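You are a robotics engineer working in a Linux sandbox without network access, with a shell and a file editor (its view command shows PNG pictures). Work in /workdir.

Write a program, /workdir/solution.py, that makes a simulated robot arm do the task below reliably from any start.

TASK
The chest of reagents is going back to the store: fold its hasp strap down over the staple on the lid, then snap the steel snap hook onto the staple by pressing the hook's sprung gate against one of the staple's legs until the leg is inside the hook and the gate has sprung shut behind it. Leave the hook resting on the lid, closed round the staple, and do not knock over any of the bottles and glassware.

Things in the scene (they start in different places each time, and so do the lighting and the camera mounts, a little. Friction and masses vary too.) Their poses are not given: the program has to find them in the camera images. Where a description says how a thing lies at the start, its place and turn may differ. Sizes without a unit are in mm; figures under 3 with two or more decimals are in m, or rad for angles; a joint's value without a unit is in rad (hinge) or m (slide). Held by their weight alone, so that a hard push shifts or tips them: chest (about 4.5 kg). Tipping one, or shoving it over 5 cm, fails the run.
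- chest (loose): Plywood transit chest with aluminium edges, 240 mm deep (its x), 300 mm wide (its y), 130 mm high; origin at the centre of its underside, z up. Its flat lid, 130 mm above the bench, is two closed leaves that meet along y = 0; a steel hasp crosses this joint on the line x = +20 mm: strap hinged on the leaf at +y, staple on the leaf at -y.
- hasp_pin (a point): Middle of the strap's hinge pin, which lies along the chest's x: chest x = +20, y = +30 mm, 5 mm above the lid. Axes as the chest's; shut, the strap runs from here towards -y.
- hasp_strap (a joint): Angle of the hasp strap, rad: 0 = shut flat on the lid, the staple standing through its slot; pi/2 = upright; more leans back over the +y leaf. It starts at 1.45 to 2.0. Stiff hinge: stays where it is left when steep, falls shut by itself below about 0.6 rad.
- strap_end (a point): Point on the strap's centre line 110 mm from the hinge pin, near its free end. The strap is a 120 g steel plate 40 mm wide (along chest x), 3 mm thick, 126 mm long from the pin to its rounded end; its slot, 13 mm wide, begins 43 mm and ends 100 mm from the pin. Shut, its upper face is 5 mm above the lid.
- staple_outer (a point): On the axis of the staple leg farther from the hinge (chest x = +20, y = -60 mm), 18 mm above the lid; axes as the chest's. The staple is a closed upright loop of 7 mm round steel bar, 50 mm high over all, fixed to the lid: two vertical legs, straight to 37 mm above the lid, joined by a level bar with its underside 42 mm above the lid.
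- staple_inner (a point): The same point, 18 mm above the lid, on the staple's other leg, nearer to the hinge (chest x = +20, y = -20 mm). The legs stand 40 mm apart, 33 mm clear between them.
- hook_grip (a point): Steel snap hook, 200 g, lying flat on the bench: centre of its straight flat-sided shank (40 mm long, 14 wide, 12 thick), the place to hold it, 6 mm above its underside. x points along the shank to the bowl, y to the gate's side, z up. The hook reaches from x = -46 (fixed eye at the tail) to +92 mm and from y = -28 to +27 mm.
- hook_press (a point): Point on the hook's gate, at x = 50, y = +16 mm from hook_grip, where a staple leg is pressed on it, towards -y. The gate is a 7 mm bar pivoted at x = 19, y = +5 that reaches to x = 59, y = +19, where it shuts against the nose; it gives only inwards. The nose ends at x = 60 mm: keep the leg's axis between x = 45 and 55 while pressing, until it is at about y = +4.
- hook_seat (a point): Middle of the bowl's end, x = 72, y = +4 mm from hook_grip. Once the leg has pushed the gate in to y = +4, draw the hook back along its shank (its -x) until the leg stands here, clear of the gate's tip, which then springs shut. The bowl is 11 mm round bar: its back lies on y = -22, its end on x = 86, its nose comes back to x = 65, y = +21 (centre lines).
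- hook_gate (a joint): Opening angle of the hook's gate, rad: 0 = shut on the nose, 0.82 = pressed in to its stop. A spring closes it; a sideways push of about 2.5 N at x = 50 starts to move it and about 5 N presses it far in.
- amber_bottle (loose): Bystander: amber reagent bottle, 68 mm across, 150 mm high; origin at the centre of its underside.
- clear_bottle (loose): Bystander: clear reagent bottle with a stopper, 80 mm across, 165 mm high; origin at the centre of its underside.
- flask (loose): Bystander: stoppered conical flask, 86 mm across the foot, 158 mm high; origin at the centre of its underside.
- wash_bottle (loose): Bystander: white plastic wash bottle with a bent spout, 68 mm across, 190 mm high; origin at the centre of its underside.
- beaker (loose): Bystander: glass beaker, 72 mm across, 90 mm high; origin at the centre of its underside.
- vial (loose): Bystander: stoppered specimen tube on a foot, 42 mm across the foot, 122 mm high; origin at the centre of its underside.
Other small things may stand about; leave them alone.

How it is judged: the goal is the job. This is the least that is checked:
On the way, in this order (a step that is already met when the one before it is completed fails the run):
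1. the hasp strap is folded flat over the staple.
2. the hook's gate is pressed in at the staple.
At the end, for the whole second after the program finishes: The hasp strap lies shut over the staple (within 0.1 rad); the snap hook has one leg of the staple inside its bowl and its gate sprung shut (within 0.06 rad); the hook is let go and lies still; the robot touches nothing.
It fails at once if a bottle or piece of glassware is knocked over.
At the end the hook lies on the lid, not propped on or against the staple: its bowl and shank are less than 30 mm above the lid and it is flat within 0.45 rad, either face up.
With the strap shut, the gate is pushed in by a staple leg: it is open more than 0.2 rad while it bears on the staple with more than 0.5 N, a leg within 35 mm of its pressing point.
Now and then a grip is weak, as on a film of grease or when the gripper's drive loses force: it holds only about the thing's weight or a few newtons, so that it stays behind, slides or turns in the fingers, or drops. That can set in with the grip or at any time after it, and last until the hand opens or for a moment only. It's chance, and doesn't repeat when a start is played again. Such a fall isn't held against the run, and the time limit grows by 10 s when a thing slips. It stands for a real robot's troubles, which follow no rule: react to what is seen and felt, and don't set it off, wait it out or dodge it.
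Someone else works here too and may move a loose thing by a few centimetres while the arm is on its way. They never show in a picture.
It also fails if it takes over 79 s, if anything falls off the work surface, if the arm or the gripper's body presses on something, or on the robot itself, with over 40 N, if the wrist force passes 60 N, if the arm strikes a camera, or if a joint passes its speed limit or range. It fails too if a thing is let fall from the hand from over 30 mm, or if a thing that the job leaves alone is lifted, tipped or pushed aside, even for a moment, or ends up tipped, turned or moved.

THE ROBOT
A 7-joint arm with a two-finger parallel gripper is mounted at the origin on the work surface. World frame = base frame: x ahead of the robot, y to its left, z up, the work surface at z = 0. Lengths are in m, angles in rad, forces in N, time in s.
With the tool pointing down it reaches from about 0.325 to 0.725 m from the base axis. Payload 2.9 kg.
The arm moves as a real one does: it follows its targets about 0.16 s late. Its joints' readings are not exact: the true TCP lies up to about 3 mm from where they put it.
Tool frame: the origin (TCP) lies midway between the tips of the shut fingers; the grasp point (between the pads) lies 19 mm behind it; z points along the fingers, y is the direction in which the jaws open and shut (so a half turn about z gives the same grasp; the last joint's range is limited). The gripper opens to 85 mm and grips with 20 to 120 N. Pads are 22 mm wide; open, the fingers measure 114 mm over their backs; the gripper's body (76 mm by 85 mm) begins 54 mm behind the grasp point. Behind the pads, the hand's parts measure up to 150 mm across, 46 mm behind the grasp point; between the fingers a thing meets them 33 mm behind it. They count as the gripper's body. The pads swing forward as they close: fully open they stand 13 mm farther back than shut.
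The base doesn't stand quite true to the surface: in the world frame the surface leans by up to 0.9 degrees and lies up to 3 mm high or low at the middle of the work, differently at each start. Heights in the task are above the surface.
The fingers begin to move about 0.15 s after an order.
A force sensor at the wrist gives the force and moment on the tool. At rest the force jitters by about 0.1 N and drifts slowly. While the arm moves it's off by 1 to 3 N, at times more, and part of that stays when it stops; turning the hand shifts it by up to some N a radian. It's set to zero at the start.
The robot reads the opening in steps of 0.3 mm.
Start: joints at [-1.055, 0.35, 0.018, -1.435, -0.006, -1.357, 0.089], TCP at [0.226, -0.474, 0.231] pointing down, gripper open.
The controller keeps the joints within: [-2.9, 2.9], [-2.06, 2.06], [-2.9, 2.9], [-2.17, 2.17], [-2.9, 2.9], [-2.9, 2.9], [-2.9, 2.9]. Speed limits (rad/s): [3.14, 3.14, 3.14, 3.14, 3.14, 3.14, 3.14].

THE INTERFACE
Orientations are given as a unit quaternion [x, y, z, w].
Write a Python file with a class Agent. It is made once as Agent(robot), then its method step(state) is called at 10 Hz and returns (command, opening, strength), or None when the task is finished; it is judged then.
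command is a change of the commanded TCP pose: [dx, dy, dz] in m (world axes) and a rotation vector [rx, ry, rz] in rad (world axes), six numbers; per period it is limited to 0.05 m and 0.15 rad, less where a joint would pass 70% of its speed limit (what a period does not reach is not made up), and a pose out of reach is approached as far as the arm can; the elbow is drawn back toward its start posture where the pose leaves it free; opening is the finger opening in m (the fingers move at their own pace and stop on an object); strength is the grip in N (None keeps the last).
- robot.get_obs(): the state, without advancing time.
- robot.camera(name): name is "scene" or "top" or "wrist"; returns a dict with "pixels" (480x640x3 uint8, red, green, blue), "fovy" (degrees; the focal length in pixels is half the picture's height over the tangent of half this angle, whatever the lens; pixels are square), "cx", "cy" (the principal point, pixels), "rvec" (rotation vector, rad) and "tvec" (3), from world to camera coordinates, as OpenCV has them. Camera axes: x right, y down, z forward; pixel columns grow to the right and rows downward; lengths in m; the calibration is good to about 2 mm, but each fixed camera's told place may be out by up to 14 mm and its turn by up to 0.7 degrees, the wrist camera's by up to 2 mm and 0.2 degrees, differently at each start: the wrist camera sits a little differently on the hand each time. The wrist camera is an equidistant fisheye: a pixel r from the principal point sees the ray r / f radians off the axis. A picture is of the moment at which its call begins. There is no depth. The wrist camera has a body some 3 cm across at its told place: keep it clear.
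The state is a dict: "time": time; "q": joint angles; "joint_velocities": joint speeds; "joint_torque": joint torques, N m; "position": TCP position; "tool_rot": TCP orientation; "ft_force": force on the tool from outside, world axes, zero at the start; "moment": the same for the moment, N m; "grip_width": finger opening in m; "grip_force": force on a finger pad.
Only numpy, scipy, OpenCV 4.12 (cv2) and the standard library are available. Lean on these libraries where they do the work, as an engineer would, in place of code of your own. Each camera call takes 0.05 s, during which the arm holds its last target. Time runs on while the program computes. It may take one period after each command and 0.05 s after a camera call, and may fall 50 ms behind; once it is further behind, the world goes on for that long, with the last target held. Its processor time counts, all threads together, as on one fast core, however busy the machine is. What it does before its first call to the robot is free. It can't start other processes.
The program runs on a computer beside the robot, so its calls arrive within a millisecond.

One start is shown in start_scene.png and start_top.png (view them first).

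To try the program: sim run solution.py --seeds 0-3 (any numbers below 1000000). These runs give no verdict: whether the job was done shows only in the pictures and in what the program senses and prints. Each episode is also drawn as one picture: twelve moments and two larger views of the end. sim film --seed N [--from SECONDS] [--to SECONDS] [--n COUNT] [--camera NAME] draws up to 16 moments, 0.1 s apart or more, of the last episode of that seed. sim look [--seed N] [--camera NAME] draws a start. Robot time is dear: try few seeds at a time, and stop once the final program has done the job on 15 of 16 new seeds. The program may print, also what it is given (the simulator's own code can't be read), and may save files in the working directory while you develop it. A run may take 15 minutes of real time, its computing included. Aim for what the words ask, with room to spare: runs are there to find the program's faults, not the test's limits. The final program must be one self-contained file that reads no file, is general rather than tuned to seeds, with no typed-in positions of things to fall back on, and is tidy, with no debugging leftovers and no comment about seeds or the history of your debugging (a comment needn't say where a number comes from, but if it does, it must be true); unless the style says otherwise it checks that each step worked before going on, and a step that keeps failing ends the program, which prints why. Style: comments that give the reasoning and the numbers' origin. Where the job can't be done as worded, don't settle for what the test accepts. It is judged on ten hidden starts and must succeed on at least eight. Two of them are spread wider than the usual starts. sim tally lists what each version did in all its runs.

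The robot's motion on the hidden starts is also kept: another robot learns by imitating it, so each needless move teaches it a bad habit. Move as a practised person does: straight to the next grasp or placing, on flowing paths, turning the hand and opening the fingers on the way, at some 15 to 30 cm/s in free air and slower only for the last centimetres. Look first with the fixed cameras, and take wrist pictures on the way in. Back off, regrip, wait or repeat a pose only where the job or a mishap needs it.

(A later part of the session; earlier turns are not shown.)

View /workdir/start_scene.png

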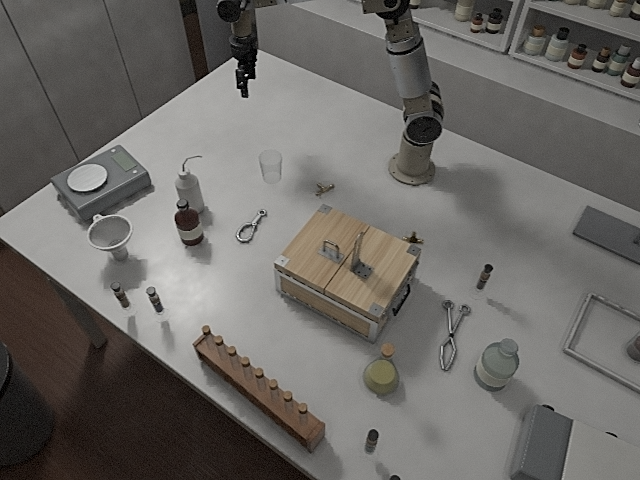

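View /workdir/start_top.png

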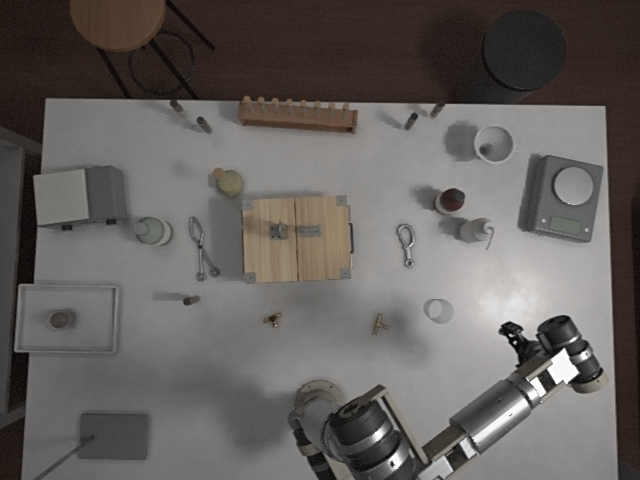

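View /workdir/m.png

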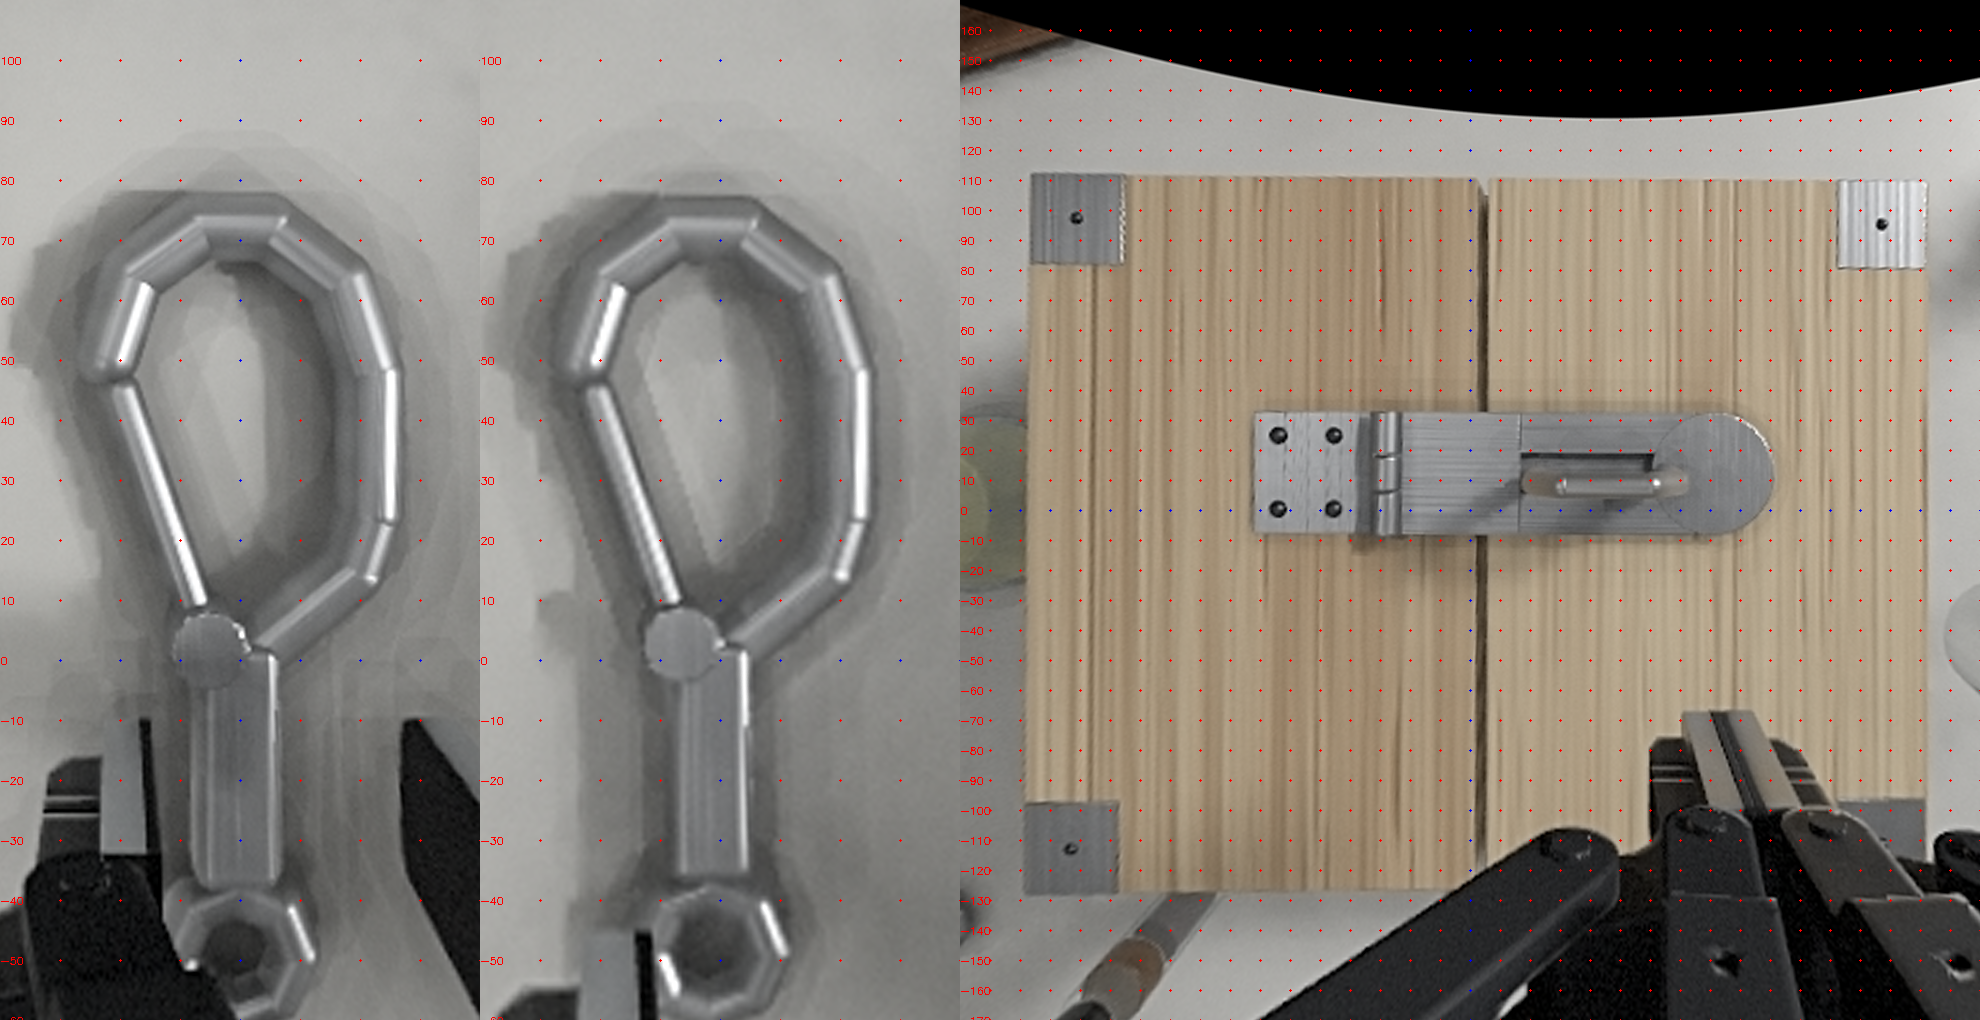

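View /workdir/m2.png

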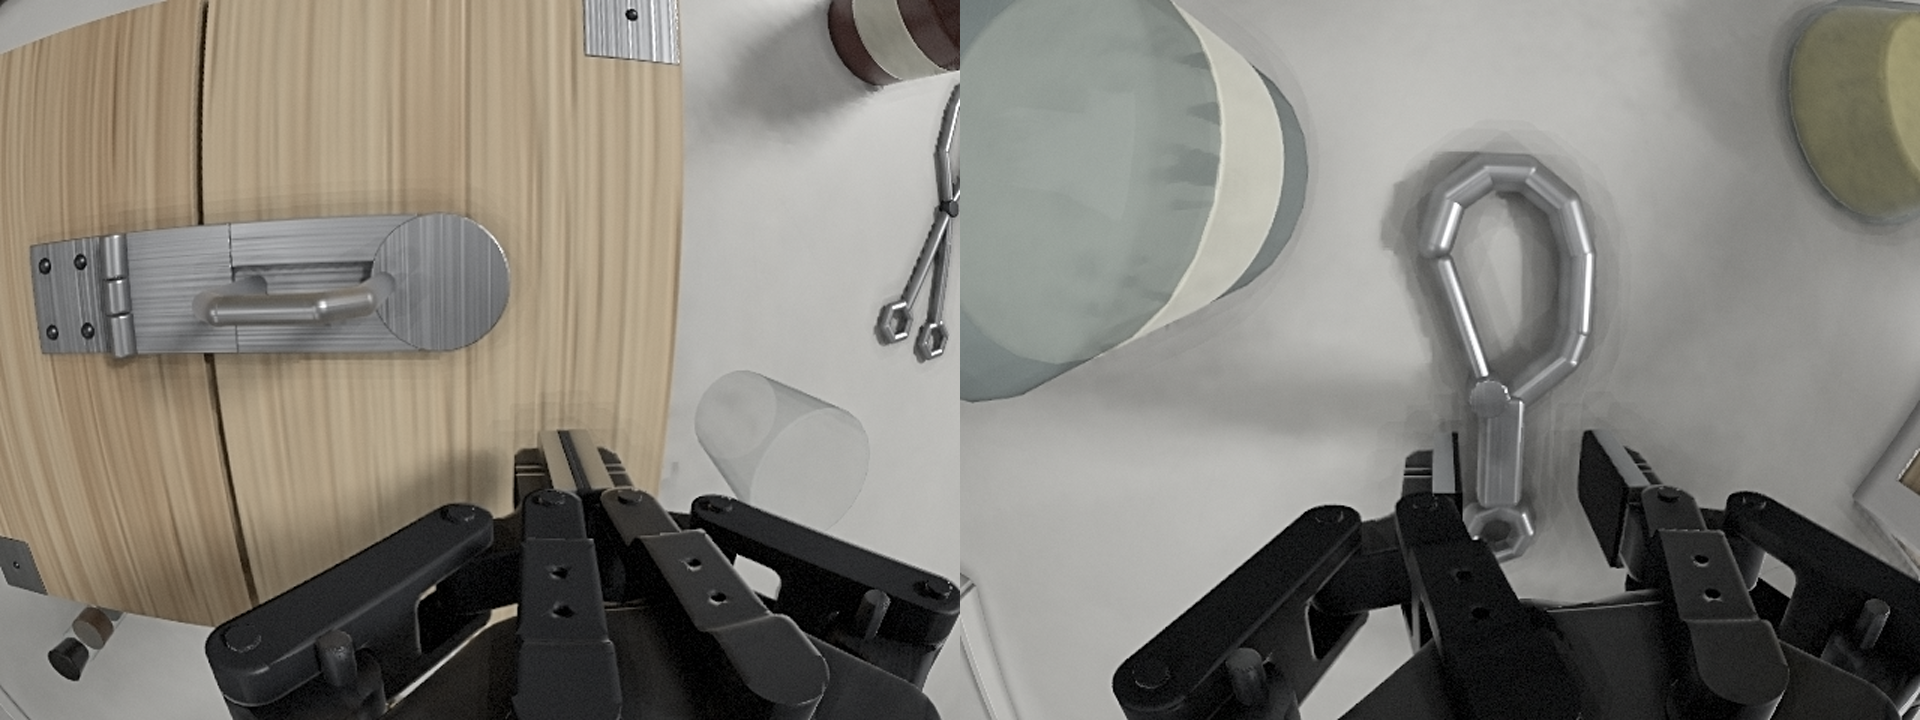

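```bash
cd /workdir; cat > ch.py <<'E'
import pickle,cv2,numpy as np
L,P=pickle.load(open('d/ex.pkl','rb'));P=P[2:]
S=pickle.load(open('d/start_31457.pkl','rb'))
out=[]
for I,k in((P[26][1]['pixels'],1200),(P[23][1]['pixels'],1200),(S['wrist']['pixels'],1200),(P[16][1]['pixels'],250),(P[4][1]['pixels'],250),(S['top']['pixels'],250)):
    l=np.log(cv2.GaussianBlur(I.astype('f4'),(0,0),1)+8);c=(l[...,0]+l[...,1])/2-l[...,2]
    print(np.percentile(c,[5,25,50,75,90,97]).round(2))
    out.append(np.clip(100+c*k,0,255).astype('u1'))
cv2.imwrite('m.png',np.vstack([np.hstack(out[:3]),np.hstack(out[3:])]))
E
python3 ch.py
```

View /workdir/m.png

```text
[-0.03  0.01  0.02  0.02  0.03  0.18]
[-0.02  0.02  0.02  0.03  0.06  0.21]
[-0.04  0.01  0.01  0.01  0.01  0.18]
[-0.03  0.02  0.05  0.21  0.25  0.27]
[-0.04  0.02  0.02  0.15  0.23  0.26]
[0.   0.02 0.02 0.17 0.21 0.28]
```

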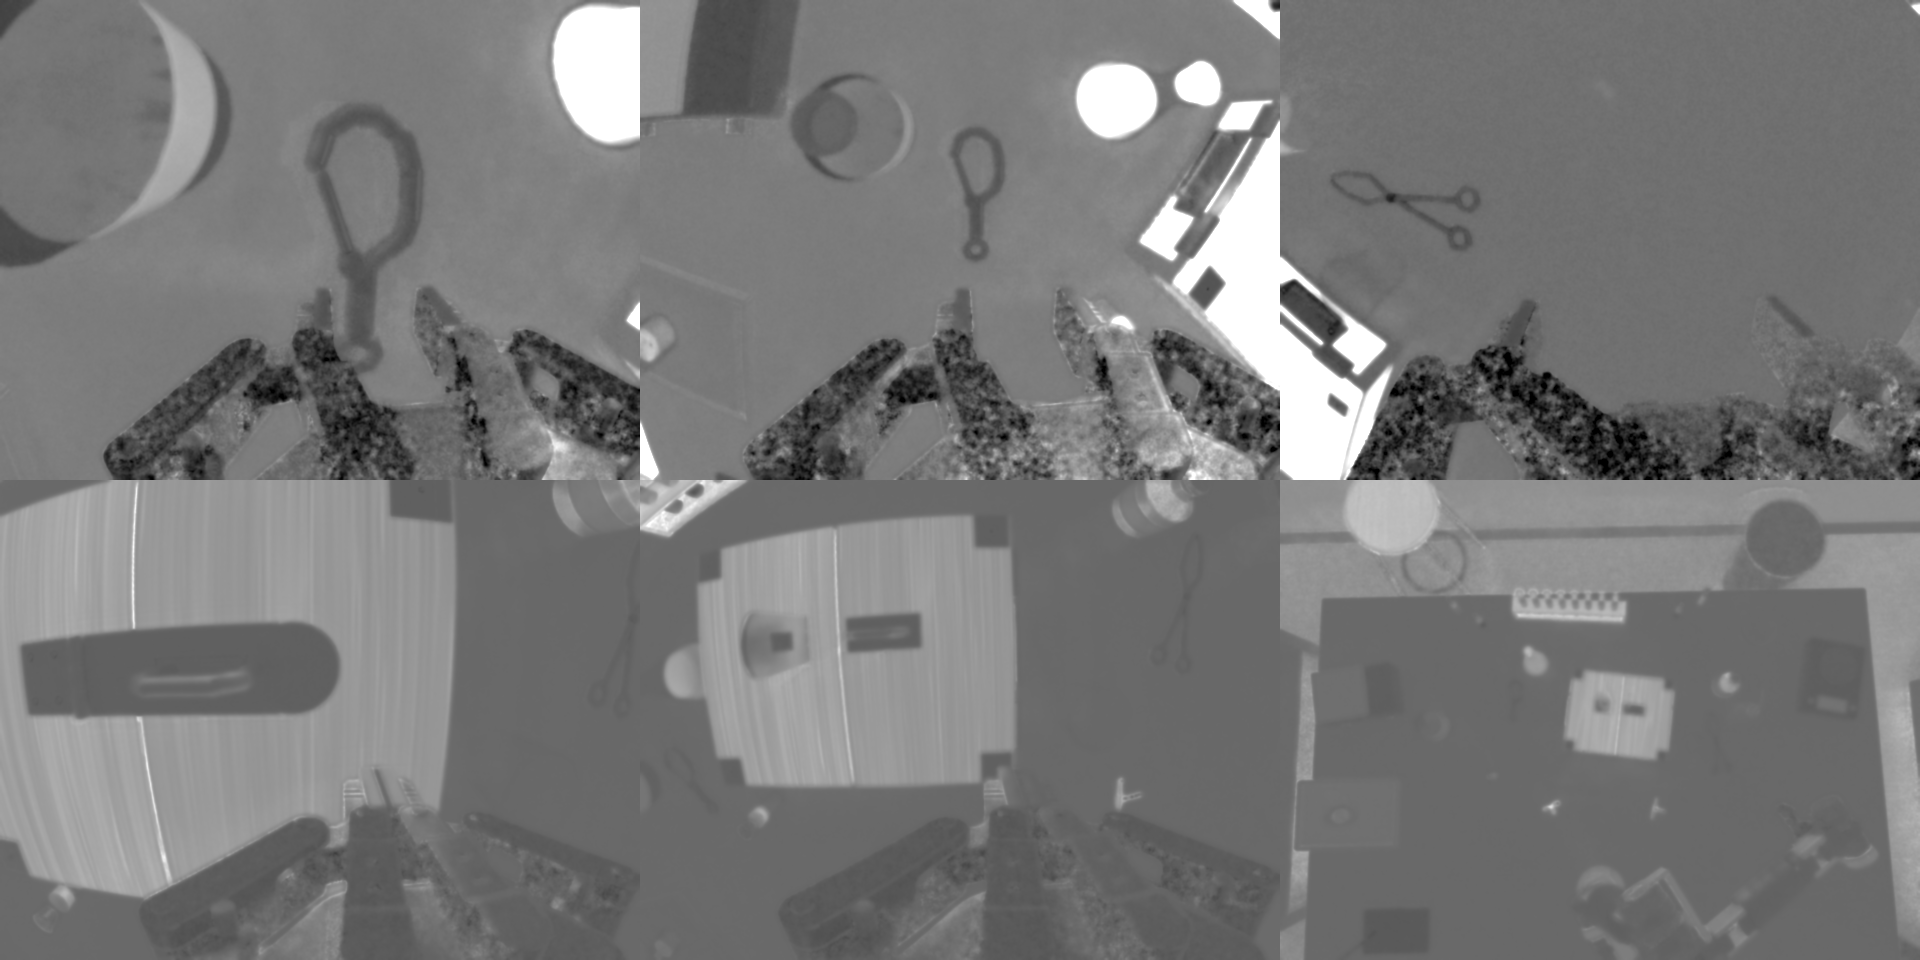

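```bash
cd /workdir; cat > p1.py <<'E'
"""Fold a chest's hasp over its staple and snap a hook onto the staple.

The top camera gives the rough places of chest and hook; wrist pictures taken on
the way refine them while the arm moves. The shut fingertips push the strap over,
then the hook is picked up by its shank, carried level to the staple, pressed
sideways against a leg, drawn back and laid down. Hook and staple are measured in
the same wrist pictures, so the errors of the arm and of the camera mount cancel.

Units are m, rad, N and s unless marked MM. Poses are 4x4 matrices. The "hand" frame
is the tool frame turned half round its x axis: z is up, x is the camera's side.
"""
from collections import namedtuple
from itertools import product

import cv2
import numpy as np
from scipy.ndimage import convolve1d
from scipy.spatial.transform import Rotation

cv2.setNumThreads(1)  # the time of all threads counts, so more of them gain nothing
MM = 1e-3

# Sizes from the task description.
LID_HEIGHT = 130 * MM
LID_HALF = np.array([120, 150]) * MM
# The lid frame is the chest's frame raised to the top of the lid.
PIN = np.array([20, 30, 5]) * MM
STRAP_LENGTH = 126 * MM
STAPLE_TOP = 50 * MM
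# The leg to use, by the side the hook's gate is on (+1 face up, -1 turned over):
# with the hook along the chest's x, its nose then passes between the legs.
LEG = {1: np.array([20, -60, 18]) * MM, -1: np.array([20, -20, 18]) * MM}
GATE = np.array([(19, 5), (59, 19)]) * MM
HOOK_REST = 6 * MM  # hook_grip above whatever the hook lies on
HOOK_REACH = 92 * MM
START_TCP = np.array([0.226, -0.474, 0.231])

# The bowl's centre line: back, end and nose as described; the corners between them
# and the eye were measured in wrist pictures.
BOWL = np.array([(16, -3), (28, -19), (38, -22), (62, -22), (77, -17), (86, -5),
                 (86, 7), (78, 17), (65, 21)]) * MM
EYE = np.array([-34.5, 0]) * MM


# ---------------------------------------------------------------- geometry

def pose(xyz=(0, 0, 0), yaw=0.0, pitch=0.0, roll=0.0):
    """Pose from a place and Euler angles; a positive pitch dips the x axis."""
    T = np.eye(4)
    T[:3, :3] = Rotation.from_euler("ZYX", [yaw, pitch, roll]).as_matrix()
    T[:3, 3] = xyz
    return T


def angles(T):
    """Yaw, pitch and roll of a pose."""
    return Rotation.from_matrix(T[:3, :3]).as_euler("ZYX")


def apply(T, points):
    return np.asarray(points) @ T[:3, :3].T + T[:3, 3]


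def wrap(angle):
    return (angle + np.pi) % (2 * np.pi) - np.pi


def at_height(T, z):
    T = T.copy()
    T[2, 3] = z
    return T


inv = np.linalg.inv
norm = np.linalg.norm


# ---------------------------------------------------------------- outline models
# An outline has one row per edge point: place (3), direction along the edge (3) and
# the radius of the round bar whose axis this is (0 for a sharp edge). Seen from
# above, the warmer colour (wood, bench) is on the left of the direction.

def edge(a, b, z=0.0, radius=0.0, spacing=4 * MM):
    a, b = np.array([*a, z]), np.array([*b, z])
    n = max(1, round(norm(b - a) / spacing))
    places = a + np.outer((np.arange(n) + 0.5) / n, b - a)
    return np.c_[places, np.tile((b - a) / norm(b - a), (n, 1)), np.full(n, radius)]


def chain(corners, **kwargs):
    return np.vstack([edge(a, b, **kwargs) for a, b in zip(corners, corners[1:])])


def bar(corners, radius):
    """Both sides of a round bar."""
    return np.vstack([chain(corners, radius=radius), chain(corners[::-1], radius=radius)])


def arc(centre, radius, start, stop, n):
    a = np.linspace(start, stop, n + 1)
    return centre + radius * np.c_[np.cos(a), np.sin(a)]


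def mirrored(outline):
    """The outline of a thing turned over, which keeps the warm side on the left."""
    return outline * [1, -1, 1, -1, 1, 1, 1]


# The lid's bare wood. The corner caps (30 mm) and the hinge plate (to y = 74 mm)
# were measured in wrist pictures.
WOOD = np.array([(119, -120), (119, 120), (90, 120), (90, 149), (-90, 149), (-90, 120),
                 (-119, 120), (-119, -120), (-90, -120), (-90, -149), (90, -149),
                 (90, -120), (119, -120)]) * MM
HASP = np.vstack([np.array([(40, 74), (0, 74)]) * MM,
                  arc(np.array([20, -76]) * MM, 20 * MM, np.pi, 2 * np.pi, 10),
                  np.array([(40, 74)]) * MM])
LID_OUTLINE = chain(WOOD, spacing=8 * MM)
SHUT_LID_OUTLINE = np.vstack([LID_OUTLINE, chain(HASP, z=4 * MM, spacing=5 * MM)])
# The strap's sides and end about its pin; the first 30 mm move too little to tell.
STRAP_OUTLINE = chain(np.vstack([(0, 0), HASP[2:-1], (40 * MM, 0)]) - PIN[:2])

# The gate's ends are left out: they merge with the pivot's boss and the nose.
GATE_OUTLINE = bar(GATE[0] + np.outer([0.3, 0.9], GATE[1] - GATE[0]), 3.5 * MM)
HOOK_OUTLINE = np.vstack([
    bar(np.vstack([BOWL[:2].mean(0), BOWL[1:]]), 5.5 * MM),
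    bar(np.array([(-20, 0), (12, 0)]) * MM, 7 * MM),
    chain(arc(EYE, 8.5 * MM, 1.0, 2 * np.pi - 1.0, 10), radius=3.5 * MM),
    GATE_OUTLINE])


def sided(outline, side):
    return outline if side > 0 else mirrored(outline)


# ---------------------------------------------------------------- pictures

class Picture:
    """A camera picture with its calibration and its "warmth".

    Warmth is the log ratio of red and green to blue. It ignores shadows and
    highlights; in sample pictures the steel is about 0.03 below the bench and the
    wood about 0.2 above it.
    """

    def __init__(self, robot, name):
        state = robot.get_obs()
        shot = robot.camera(name)
        self.hand = hand_pose(state)
        self.fisheye = name == "wrist"
        self.focal = 240 / np.tan(np.radians(shot["fovy"]) / 2)
        self.centre = np.array([shot["cx"], shot["cy"]])
        self.from_world = np.eye(4)
        self.from_world[:3, :3] = Rotation.from_rotvec(np.ravel(shot["rvec"])).as_matrix()
        self.from_world[:3, 3] = np.ravel(shot["tvec"])
        self.eye = inv(self.from_world)[:3, 3]
        # The offset keeps the noise of dark pixels from blowing up in the log.
        log = cv2.log(cv2.GaussianBlur(np.float32(shot["pixels"]), (0, 0), 0.8) + 8)
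        self.light = np.ascontiguousarray(log[..., 1])
        self.warmth = (log[..., 0] + log[..., 1]) / 2 - log[..., 2]
        self.visible = np.ones((480, 640), np.float32)
        if self.fisheye:
            # The fingers' silhouette, read off wrist pictures; it widens as they open.
            w = 1400 * state["grip_width"]
            fingers = [(335 - w, 283), (425 + w, 283), (440 + w, 325), (510 + w, 330),
                       (660 + w, 385), (660, 480), (125 - w, 480), (130 - w, 415),
                       (290 - 1.4 * w, 328), (335 - w, 325)]
            cv2.fillPoly(self.visible, [np.int32(fingers)], 0)

    def project(self, points):
        p = apply(self.from_world, points)
        if self.fisheye:
            r = np.hypot(p[..., 0], p[..., 1]) + 1e-9
            scale = np.arctan2(r, p[..., 2]) / r
        else:
            scale = 1 / p[..., 2]
        return self.centre + self.focal * p[..., :2] * scale[..., None]

    @staticmethod
    def sample(image, pixels):
        grid = np.float32(pixels).reshape(len(pixels), -1, 2)
        return cv2.remap(image, grid, None, cv2.INTER_LINEAR).reshape(pixels.shape[:-1])

    def plan_view(self, centre, half, cell):
        """World places, warmth and visibility of a level grid (rows x, columns y)."""
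        x, y = (np.arange(-h, h, cell) for h in np.broadcast_to(half, 2))
        places = centre + np.stack(np.meshgrid(x, y, [0], indexing="ij"), -1)[:, :, 0]
        pixels = self.project(places)
        return places, self.sample(self.warmth, pixels), self.sample(self.visible, pixels) > 0.99

    def silhouette(self, outline, T):
        """World points, pixels and picture normals (to the warm side) of an outline."""
        points, along = apply(T, outline[:, :3]), outline[:, 3:6] @ T[:3, :3].T
        out = np.cross(self.eye - points, along)
        points = points + outline[:, 6:] * out / norm(out, axis=1, keepdims=True)
        return (points, *self.edge_pixels(points, along))

    def edge_pixels(self, points, along):
        pixels = self.project(points)
        d = self.project(points + MM * along) - pixels
        return pixels, d[..., ::-1] * [1, -1] / (norm(d, axis=-1, keepdims=True) + 1e-9)

    def edge_evidence(self, pixels, normals):
        """From -1 to 1: does an edge of either sign run through here, this way round?

        Texture and crossing edges score nothing on average, nor do hidden points.
        """
        def contrast(d):
            light, warmth = (self.sample(image, pixels + d) - self.sample(image, pixels - d)
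                             for image in (self.light, self.warmth))
            return np.hypot(light, 3 * warmth)  # steps in warmth are the fainter ones
        across, along = contrast(1.5 * normals), contrast(1.5 * normals[..., ::-1] * [1, -1])
        return (across - along) / (across + along + 0.04) * self.sample(self.visible, pixels)


def hand_pose(state):
    T = pose(state["position"])
    T[:3, :3] = Rotation.from_quat(state["tool_rot"]).as_matrix() * [1, -1, -1]
    return T


# ---------------------------------------------------------------- finding things

Fit = namedtuple("Fit", "pose support seen")  # support: share of `seen` points on an edge


def fit_outline(picture, outline, guess, slack, min_step, reach, ignore=None):
    """Refine a pose so that an outline lies on steps in warmth.

    slack is how far the guess may be off (x, y, z, then turns about them, in its own
    axes); reach is how many pixels to search across each edge; ignore is a polygon
    in the world in front of which no contrast can be expected.
    """
    T, moved, slack = guess, np.zeros(6), np.asarray(slack, float)
    for span in (reach, 5):
        points, pixels, normals = picture.silhouette(outline, T)
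        offsets = np.arange(-span - 2, span + 2.1, 0.5)
        lines = pixels[:, None] + offsets[:, None] * normals[:, None]
        visible = picture.sample(picture.visible, lines) > 0.99
        seen = visible[:, np.abs(offsets) <= 4].all(1)
        if ignore is not None:
            polygon = np.float32(picture.project(ignore))
            seen &= [cv2.pointPolygonTest(polygon, tuple(p), True) < -3 for p in pixels]
        if seen.sum() < 4:
            return Fit(guess, 0.0, 0)
        points, pixels, normals, visible = points[seen], pixels[seen], normals[seen], visible[seen]

        # Candidate edges: peaks of the rise over 3 pixels. Weak ones beside a strong
        # one are wood grain.
        warmth = picture.sample(picture.warmth, lines[seen])
        rise = (warmth[:, 6:] - warmth[:, :-6]) * (visible[:, 6:] & visible[:, :-6])
        mid, offsets = rise[:, 1:-1], offsets[4:-4]
        peaks = ((mid >= rise[:, 2:]) & (mid > rise[:, :-2])
                 & (mid > np.maximum(min_step, 0.4 * mid.max(1, keepdims=True))))
        candidates = np.where(peaks, offsets, 1e3)

        # Pixels that each point moves across its edge per unit of each freedom.
        axes = T[:3, :3].T
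        motions = [*axes, *(np.cross(a, points - T[:3, 3]) for a in axes)]
        J = np.stack([((picture.project(points + 1e-4 * m) - pixels) * normals).sum(1) / 1e-4
                      for m in motions], 1)
        # Reweighted least squares on each point's nearest candidate, narrowing down.
        # Neighbouring points err together, so each counts as good to 2 pixels only.
        prior, step = (2 / slack) ** 2, np.zeros(6)
        for width in np.geomspace(span, 1.5, 7):
            predicted = J @ step
            nearest = np.abs(candidates - predicted[:, None]).argmin(1)
            found = candidates[np.arange(len(J)), nearest]
            weight = np.exp(-0.5 * ((found - predicted) / width) ** 2)
            step = np.linalg.solve(J.T * weight @ J + np.diag(prior),
                                   J.T * weight @ found - prior * moved)
        change = pose(step[:3])
        change[:3, :3] = Rotation.from_rotvec(step[3:]).as_matrix()
        T, moved = T @ change, moved + step
    return Fit(T, np.mean(np.abs(found - J @ step) < 2), len(J))


def template_pixels(points, yaw, cell, half):
    """Plan-view points as OpenCV's drawing calls want them, with 4 fraction bits."""
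    c, s = np.cos(yaw), np.sin(yaw)
    return np.int32(np.round((np.asarray(points) @ [[s, c], [c, -s]] / cell + half) * 16))


def match_lid(picture, centre, half, yaws):
    """Rough lid pose: where its plan best covers the wood seen at lid height."""
    cell, n = 6 * MM, 36
    places, warmth, visible = picture.plan_view(centre, np.add(half, n * cell), cell)
    if not visible.any():
        return pose(centre)
    bench = np.percentile(warmth[visible], 15)
    wood = np.float32(np.clip((warmth - bench - 0.09) / 0.05, -1, 1) * visible)
    # The hasp lies off centre, which tells the chest's front from its back.
    plates = np.array([(2, 70), (2, -72), (38, -72), (38, 70)]) * MM
    best = []
    for yaw in yaws:
        template = np.zeros((2 * n + 1, 2 * n + 1), np.float32)
        outline = [template_pixels(WOOD, yaw, cell, n)]
        cv2.polylines(template, outline, True, -1, 7, shift=4)
        cv2.fillPoly(template, outline, 1, shift=4)
        cv2.fillPoly(template, [template_pixels(plates, yaw, cell, n)], -0.5, shift=4)
        _, score, _, (j, i) = cv2.minMaxLoc(cv2.matchTemplate(wood, template, cv2.TM_CCORR))
        best.append((score, places[i + n, j + n], yaw))
    return pose(*max(best, key=lambda b: b[0])[1:])


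def match_hook(picture, centre, half, yaws, sides, ignore=None):
    """Rough places of a hook lying at centre's height: (score, pose, side), best first."""
    cell, n, fine = 3 * MM, 27, 3  # templates are drawn at 1 mm and then shrunk
    middle = np.array([23, 0]) * MM  # of the hook's length
    places, warmth, visible = picture.plan_view(centre, np.add(half, n * cell), cell)
    if not visible.any():
        return []
    warmth[~visible] = np.median(warmth[visible])
    # Keep what is cooler than its surroundings and under 21 mm wide. Squashing makes
    # the faint contrast on the bench count nearly as much as the strong one on wood.
    steel = cv2.morphologyEx(warmth, cv2.MORPH_BLACKHAT, np.ones((7, 7), np.uint8))
    steel = steel / (steel + 0.04)
    if ignore is not None:
        cv2.fillPoly(steel, [np.int32((ignore - places[0, 0])[:, 1::-1] / cell)], 0.3)
    strokes = [(BOWL, 11), (GATE, 7), (np.array([(-15, 0), (16, 0)]) * MM, 14),
               (arc(EYE, 8.5 * MM, 0, 2 * np.pi, 8), 7)]
    size, found = 2 * n + 1, []
    for yaw, side in product(yaws, sides):
        drawing = np.zeros((size * fine, size * fine), np.uint8)
        for line, thickness in strokes:
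            pixels = template_pixels(line * [1, side] - middle, yaw, MM, size * fine // 2)
            cv2.polylines(drawing, [pixels], False, 255, thickness - 1, shift=4)
        body = np.float32(cv2.resize(drawing, (size, size), interpolation=cv2.INTER_AREA))
        rim = cv2.dilate(body, np.ones((5, 5), np.uint8)) - body
        contrast = cv2.matchTemplate(steel, body / body.sum() - rim / rim.sum(), cv2.TM_CCORR)
        _, score, _, (j, i) = cv2.minMaxLoc(contrast)
        # Rank by correlation, so that a bolder thing of another shape does not win.
        near = body + rim > 0
        patch = steel[i:i + size, j:j + size][near]
        found.append((score / (2 * patch.std() + 0.02), places[i + n, j + n], yaw, side))
    found.sort(key=lambda f: -f[0])
    return [(score, pose(place, yaw) @ pose([*-middle, 0]), side)
            for score, place, yaw, side in found[:4]]


STRAP_ANGLES = np.arange(0, 2.5, 0.015)


def strap_evidence(picture, lid):
    """How well the picture shows the strap's outline at each of STRAP_ANGLES."""
    turns = lid[:3, :3] @ Rotation.from_euler("x", -STRAP_ANGLES[:, None]).as_matrix()
    turns = turns.transpose(0, 2, 1)
    points = STRAP_OUTLINE[:, :3] @ turns + apply(lid, PIN)
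    pixels, normals = picture.edge_pixels(points, STRAP_OUTLINE[:, 3:6] @ turns)
    return picture.edge_evidence(pixels, normals).mean(1)


E
cat > t1.py <<'E'
from p1 import *
import pickle,time,glob
np.set_printoptions(precision=1,suppress=True,linewidth=200)
class Fake:
    def __init__(s,c,st): s.c=c;s.st=st
    def get_obs(s): return s.st
    def camera(s,n): return s.c
def mk(n,c,st): return Picture(Fake(c,st),n)
def sh(T): return f'{T[:3,3]*1e3} {np.degrees(angles(T))}'
if __name__=='__main__':
  L,P=pickle.load(open('d/ex.pkl','rb'))
  out=[]
  for s in range(30):
    c=dict(P[0][1]);I=cv2.imread(f'top/{s}.png');c['pixels']=I[:,:,::-1].copy();t=time.time();p=mk('top',c,P[0][2])
    lid=match_lid(p,[.52,0,.13],(.25,.35),np.arange(-np.pi,np.pi,.1));t1=time.time()
    h=match_hook(p,[.5,0,.006],(.26,.62),np.arange(-np.pi,np.pi,.13),[1]);t2=time.time()
    if s==0: lid0,h0=lid,h[0][1]
    print(s,sh(lid),[round(float(x[0]),2) for x in h],sh(h[0][1]),round(t1-t,2),round(t2-t1,2))
    for o,T in((SHUT_LID_OUTLINE,lid),(HOOK_OUTLINE,h[0][1])):
        for u in p.silhouette(o,T)[1]: I[int(u[1]+.5),int(u[0]+.5)]=(0,0,255)
    out.append(I[130:330,130:510])
  cv2.imwrite('m.png',np.vstack([np.hstack(out[i:i+5]) for i in range(0,30,5)]))
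  for i,x in enumerate(P[2:]):
    t=time.time();p=mk(*x)
    g=match_lid(p,lid0[:3,3],.07,angles(lid0)[0]+np.arange(-.2,.21,.05))
    f=fit_outline(p,SHUT_LID_OUTLINE if i>13 else LID_OUTLINE,g,[.02,.02,.005,.01,.01,.1],.04,14)
    e=strap_evidence(p,f.pose)
    print(i,sh(f.pose),round(f.support,2),f.seen,'strap %.2f %.2f'%(STRAP_ANGLES[e.argmax()],e.max()),end=' | ')
    h=match_hook(p,h0[:3,3],.09,angles(h0)[0]+np.arange(-.5,.51,.1),[1])
    if h:
        f=fit_outline(p,HOOK_OUTLINE,h[0][1],[.01,.01,.006,.01,.01,.1],.006,8);print(round(h[0][0],2),sh(f.pose),round(f.support,2),f.seen,end=' ')
    print(round(time.time()-t,3))
E
OMP_NUM_THREADS=1 python3 t1.py
```

View /workdir/m.png

```text
0 [576.  52. 130.] [-19.6   0.    0. ] [0.64, 0.44, 0.44, 0.44] [517.7 403.6   6. ] [13.7  0.   0. ] 0.03 0.05
1 [534. -68. 130.] [-8.1  0.   0. ] [0.36, 0.35, 0.35, 0.34] [ 560.3 -103.     6. ] [88.1  0.   0. ] 0.02 0.04
2 [564.   4. 130.] [-13.8   0.    0. ] [0.39, 0.35, 0.34, 0.34] [590.4 -42.    6. ] [73.2  0.   0. ] 0.02 0.05
3 [522. -14. 130.] [-13.8   0.    0. ] [0.56, 0.41, 0.37, 0.36] [503.9 400.2   6. ] [-23.6   0.    0. ] 0.02 0.05
4 [552. -14. 130.] [-25.3   0.    0. ] [0.6, 0.46, 0.41, 0.37] [533.9 316.2   6. ] [-23.6   0.    0. ] 0.03 0.05
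5 [552. 136. 130.] [20.5  0.   0. ] [0.62, 0.55, 0.41, 0.35] [ 427.3 -416.1    6. ] [-31.   0.   0.] 0.02 0.05
6 [456.   4. 130.] [14.8  0.   0. ] [0.63, 0.63, 0.45, 0.34] [ 502.3 -277.5    6. ] [-8.7  0.   0. ] 0.03 0.05
7 [456.  -8. 130.] [-36.8   0.    0. ] [0.53, 0.37, 0.34, 0.33] [574.7 238.6   6. ] [13.7  0.   0. ] 0.02 0.05
8 [600. 106. 130.] [-8.1  0.   0. ] [0.67, 0.56, 0.45, 0.42] [ 592.3 -256.5    6. ] [-8.7  0.   0. ] 0.03 0.05
9 [606. -80. 130.] [-8.1  0.   0. ] [0.53, 0.47, 0.34, 0.33] [ 504.8 -325.     6. ] [28.6  0.   0. ] 0.02 0.05
10 [654.  10. 130.] [-8.1  0.   0. ] [0.64, 0.51, 0.43, 0.42] [542.5 379.7   6. ] [21.1  0.   0. ] 0.02 0.04
11 [528.  70. 130.] [3.3 0.  0. ] [0.66, 0.37, 0.36, 0.35] [ 371.9 -442.8    6. ] [-23.6   0.    0. ] 0.02 0.05
12 [600.  76. 130.] [-2.4  0.   0. ] [0.59, 0.51, 0.38, 0.36] [476.9 463.2   6. ] [-23.6   0.    0. ] 0.02 0.04
13 [588.  40. 130.] [-8.1  0.   0. ] [0.37, 0.36, 0.35, 0.34] [617.1 -23.5   6. ] [110.5   0.    0. ] 0.02 0.05
14 [540.  94. 130.] [14.8  0.   0. ] [0.64, 0.57, 0.4, 0.4] [ 463.7 -289.4    6. ] [13.7  0.   0. ] 0.02 0.04
15 [564. -44. 130.] [-36.8   0.    0. ] [0.35, 0.34, 0.34, 0.34] [424.1 -94.5   6. ] [6.2 0.  0. ] 0.02 0.04
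16 [540.  16. 130.] [20.5  0.   0. ] [0.38, 0.35, 0.33, 0.33] [526.2  -2.1   6. ] [-165.1    0.     0. ] 0.02 0.05
17 [618. -56. 130.] [3.3 0.  0. ] [0.41, 0.39, 0.38, 0.38] [667.1 -28.5   6. ] [6.2 0.  0. ] 0.02 0.04
18 [678.  52. 130.] [-2.4  0.   0. ] [0.59, 0.55, 0.4, 0.4] [ 541.1 -343.5    6. ] [6.2 0.  0. ] 0.02 0.05
19 [600.  10. 130.] [-25.3   0.    0. ] [0.38, 0.36, 0.35, 0.34] [688.7  57.    6. ] [170.1   0.    0. ] 0.02 0.05
20 [564. -26. 130.] [9.1 0.  0. ] [0.6, 0.47, 0.46, 0.41] [ 525.8 -442.     6. ] [28.6  0.   0. ] 0.02 0.05
21 [474.  64. 130.] [-25.3   0.    0. ] [0.67, 0.52, 0.43, 0.39] [ 416.9 -358.8    6. ] [-23.6   0.    0. ] 0.02 0.05
22 [582. -62. 130.] [-8.1  0.   0. ] [0.62, 0.53, 0.42, 0.41] [ 563.5 -325.3    6. ] [21.1  0.   0. ] 0.02 0.05
23 [552. -50. 130.] [-25.3   0.    0. ] [0.59, 0.59, 0.39, 0.36] [554.9 406.2   6. ] [-23.6   0.    0. ] 0.02 0.05
24 [450.  16. 130.] [20.5  0.   0. ] [0.6, 0.37, 0.37, 0.37] [478.3 438.9   6. ] [-31.   0.   0.] 0.03 0.05
25 [558.  40. 130.] [-13.8   0.    0. ] [0.54, 0.36, 0.34, 0.33] [449.5 394.7   6. ] [21.1  0.   0. ] 0.03 0.05
26 [552.  10. 130.] [26.3  0.   0. ] [0.64, 0.46, 0.36, 0.35] [ 554.9 -277.8    6. ] [-23.6   0.    0. ] 0.03 0.05
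27 [528. -62. 130.] [-13.8   0.    0. ] [0.53, 0.39, 0.36, 0.36] [482.9 259.2   6. ] [-23.6   0.    0. ] 0.02 0.05
28 [570.  -8. 130.] [-25.3   0.    0. ] [0.58, 0.44, 0.42, 0.4] [525.8 239.    6. ] [28.6  0.   0. ] 0.02 0.05
29 [570.   4. 130.] [-19.6   0.    0. ] [0.67, 0.54, 0.43, 0.43] [514.3 268.5   6. ] [-8.7  0.   0. ] 0.02 0.05
0 [571.2   3.9 129.8] [-22.3  -0.    0. ] 1.0 6 strap 0.00 0.00 | 0.21 [576.3 326.6  18.9] [44.  -0.1 -0. ] 0.45 51 0.02
1 [558.8  20.6 129.5] [-22.2   0.3   0.1] 0.73 56 strap 0.00 0.00 | 0.28 [535.2 422.9   6.8] [36.5  0.3 -0. ] 0.57 87 0.015
2 [562.5  29.7 132.5] [-22.3   0.1  -0.1] 0.7 76 strap 0.22 0.12 | 0.26 [562.8 377.3   4.7] [-13.5  -0.   -0. ] 0.83 24 0.015
3 [568.8  49.6 131.8] [-22.4   0.5   0.9] 0.84 109 strap 1.19 0.35 | 0.5 [508.6 413.7   5.7] [16.  -0.   0.1] 0.6 78 0.016
4 [566.7  49.2 130.9] [-22.3   0.3   1.1] 0.86 132 strap 1.48 0.51 | 0.63 [507.  413.6   4.3] [14.   0.   0.1] 0.83 94 0.016
5 [566.3  49.5 130.8] [-22.4   0.1   0.9] 0.9 125 strap 1.47 0.46 | 0.68 [507.  411.7   6. ] [13.5  0.1  0.1] 0.95 94 0.016
6 [566.4  49.5 131. ] [-22.3   0.1   0.9] 0.92 125 strap 1.47 0.46 | 0.62 [505.5 412.8   4.4] [13.8  0.1  0. ] 0.78 94 0.016
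7 [565.   50.3 129.5] [-22.2   0.    0.3] 0.94 124 strap 1.81 0.44 | 0.73 [505.6 410.3   3. ] [14.4  0.   0.1] 0.97 94 0.016
8 [564.5  51.4 129.5] [-22.2   0.3   0.1] 0.91 93 strap 1.40 0.55 | 0.65 [501.7 407.8   4.1] [13.4  0.   0.1] 1.0 84 0.016
9 [564.5  50.9 129.1] [-22.3   0.2   0.1] 0.92 87 strap 1.38 0.59 | 0.6 [501.3 409.    3.4] [13.4  0.   0.1] 0.96 77 0.016
10 [565.2  51.  130.1] [-22.3   0.3  -0. ] 0.95 88 strap 1.40 0.30 | 0.65 [502.2 410.3   3.3] [14.   0.1  0.1] 0.92 90 0.015
11 [565.7  50.9 130.7] [-22.3   0.2  -0.1] 0.96 89 strap 1.24 0.23 | 0.69 [503.  413.7   1.4] [13.8  0.1  0.1] 0.93 94 0.016
12 [566.2  50.8 131.8] [-22.4   0.1  -0.1] 0.93 90 strap 0.82 0.34 | 0.65 [504.6 412.7   3.1] [15.2  0.1  0.1] 0.85 94 0.016
13 [566.3  50.6 132.1] [-22.4  -0.   -0. ] 0.96 90 strap 0.63 0.38 | 0.64 [504.2 412.2   4. ] [14.7  0.1  0.1] 0.81 94 0.016
14 [566.4  50.4 132.3] [-22.4   0.   -0. ] 0.54 157 strap 0.00 0.40 | 0.65 [505.  413.9   2.5] [16.1  0.1  0.1] 0.84 94 0.017
15 [566.   49.9 131.6] [-22.6   0.1   0. ] 0.5 187 strap 0.00 0.61 | 0.67 [505.7 414.2   2.2] [14.1  0.1  0.1] 0.95 94 0.016
16 [567.   48.1 131.4] [-22.9   0.4  -0.1] 0.36 127 strap 0.00 0.55 | 0.25 [409.6 381.4   8. ] [-4.4 -0.   0.1] 0.32 94 0.017
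17 [566.7  49.1 131.4] [-22.5   0.    0.7] 0.55 192 strap 0.00 0.69 | 0.64 [506.6 413.8   3.4] [14.3  0.1  0. ] 0.83 94 0.017
18 [566.6  49.3 131.7] [-22.6  -0.    0.4] 0.54 188 strap 0.00 0.68 | 0.66 [506.4 412.7   3.9] [14.4  0.1  0.1] 0.81 94 0.016
19 [565.9  50.1 131. ] [-22.8   0.3  -0. ] 0.49 168 strap 0.06 0.68 | 0.68 [505.5 412.9   1.7] [13.3  0.1  0.1] 0.97 94 0.016
20 [565.9  49.7 128.1] [-22.4   0.8  -0.2] 0.48 173 strap 0.03 0.77 | 0.72 [505.1 407.7   3.4] [13.5  0.   0.1] 0.98 94 0.016
21 [567.2  54.7 128.8] [-22.1   0.7  -0.5] 0.44 122 strap 2.27 0.60 | 0.75 [503.3 403.2   1.9] [14.   0.   0.1] 1.0 94 0.016
22 [570.2  64.  131.7] [-22.2   0.1   0.1] 0.76 42 strap 0.00 0.00 | 0.78 [502.5 399.8   3.5] [14.3  0.   0. ] 0.98 94 0.015
23 [572.1  64.8 130.4] [-21.1   0.1   0. ] 0.62 34 strap 0.00 0.00 | 0.76 [502.4 399.4   2.1] [14.3 -0.  -0. ] 0.99 94 0.015
24 [572.2  64.7 130.3] [-20.9   0.    0. ] 0.62 34 strap 0.00 0.00 | 0.77 [502.2 399.5   2.9] [14.1 -0.  -0. ] 0.99 94 0.015
25 [632. 120. 130.] [-31.   0.   0.] 0.0 0 strap 0.00 0.00 | 0.7 [503.3 398.5   5.3] [14.4 -0.  -0. ] 0.89 84 0.014
26 [576.  52. 130.] [0. 0. 0.] 0.0 0 strap 0.00 0.00 | 0.61 [504.1 397.4   5.9] [14.9 -0.1 -0.1] 0.94 70 0.009
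```

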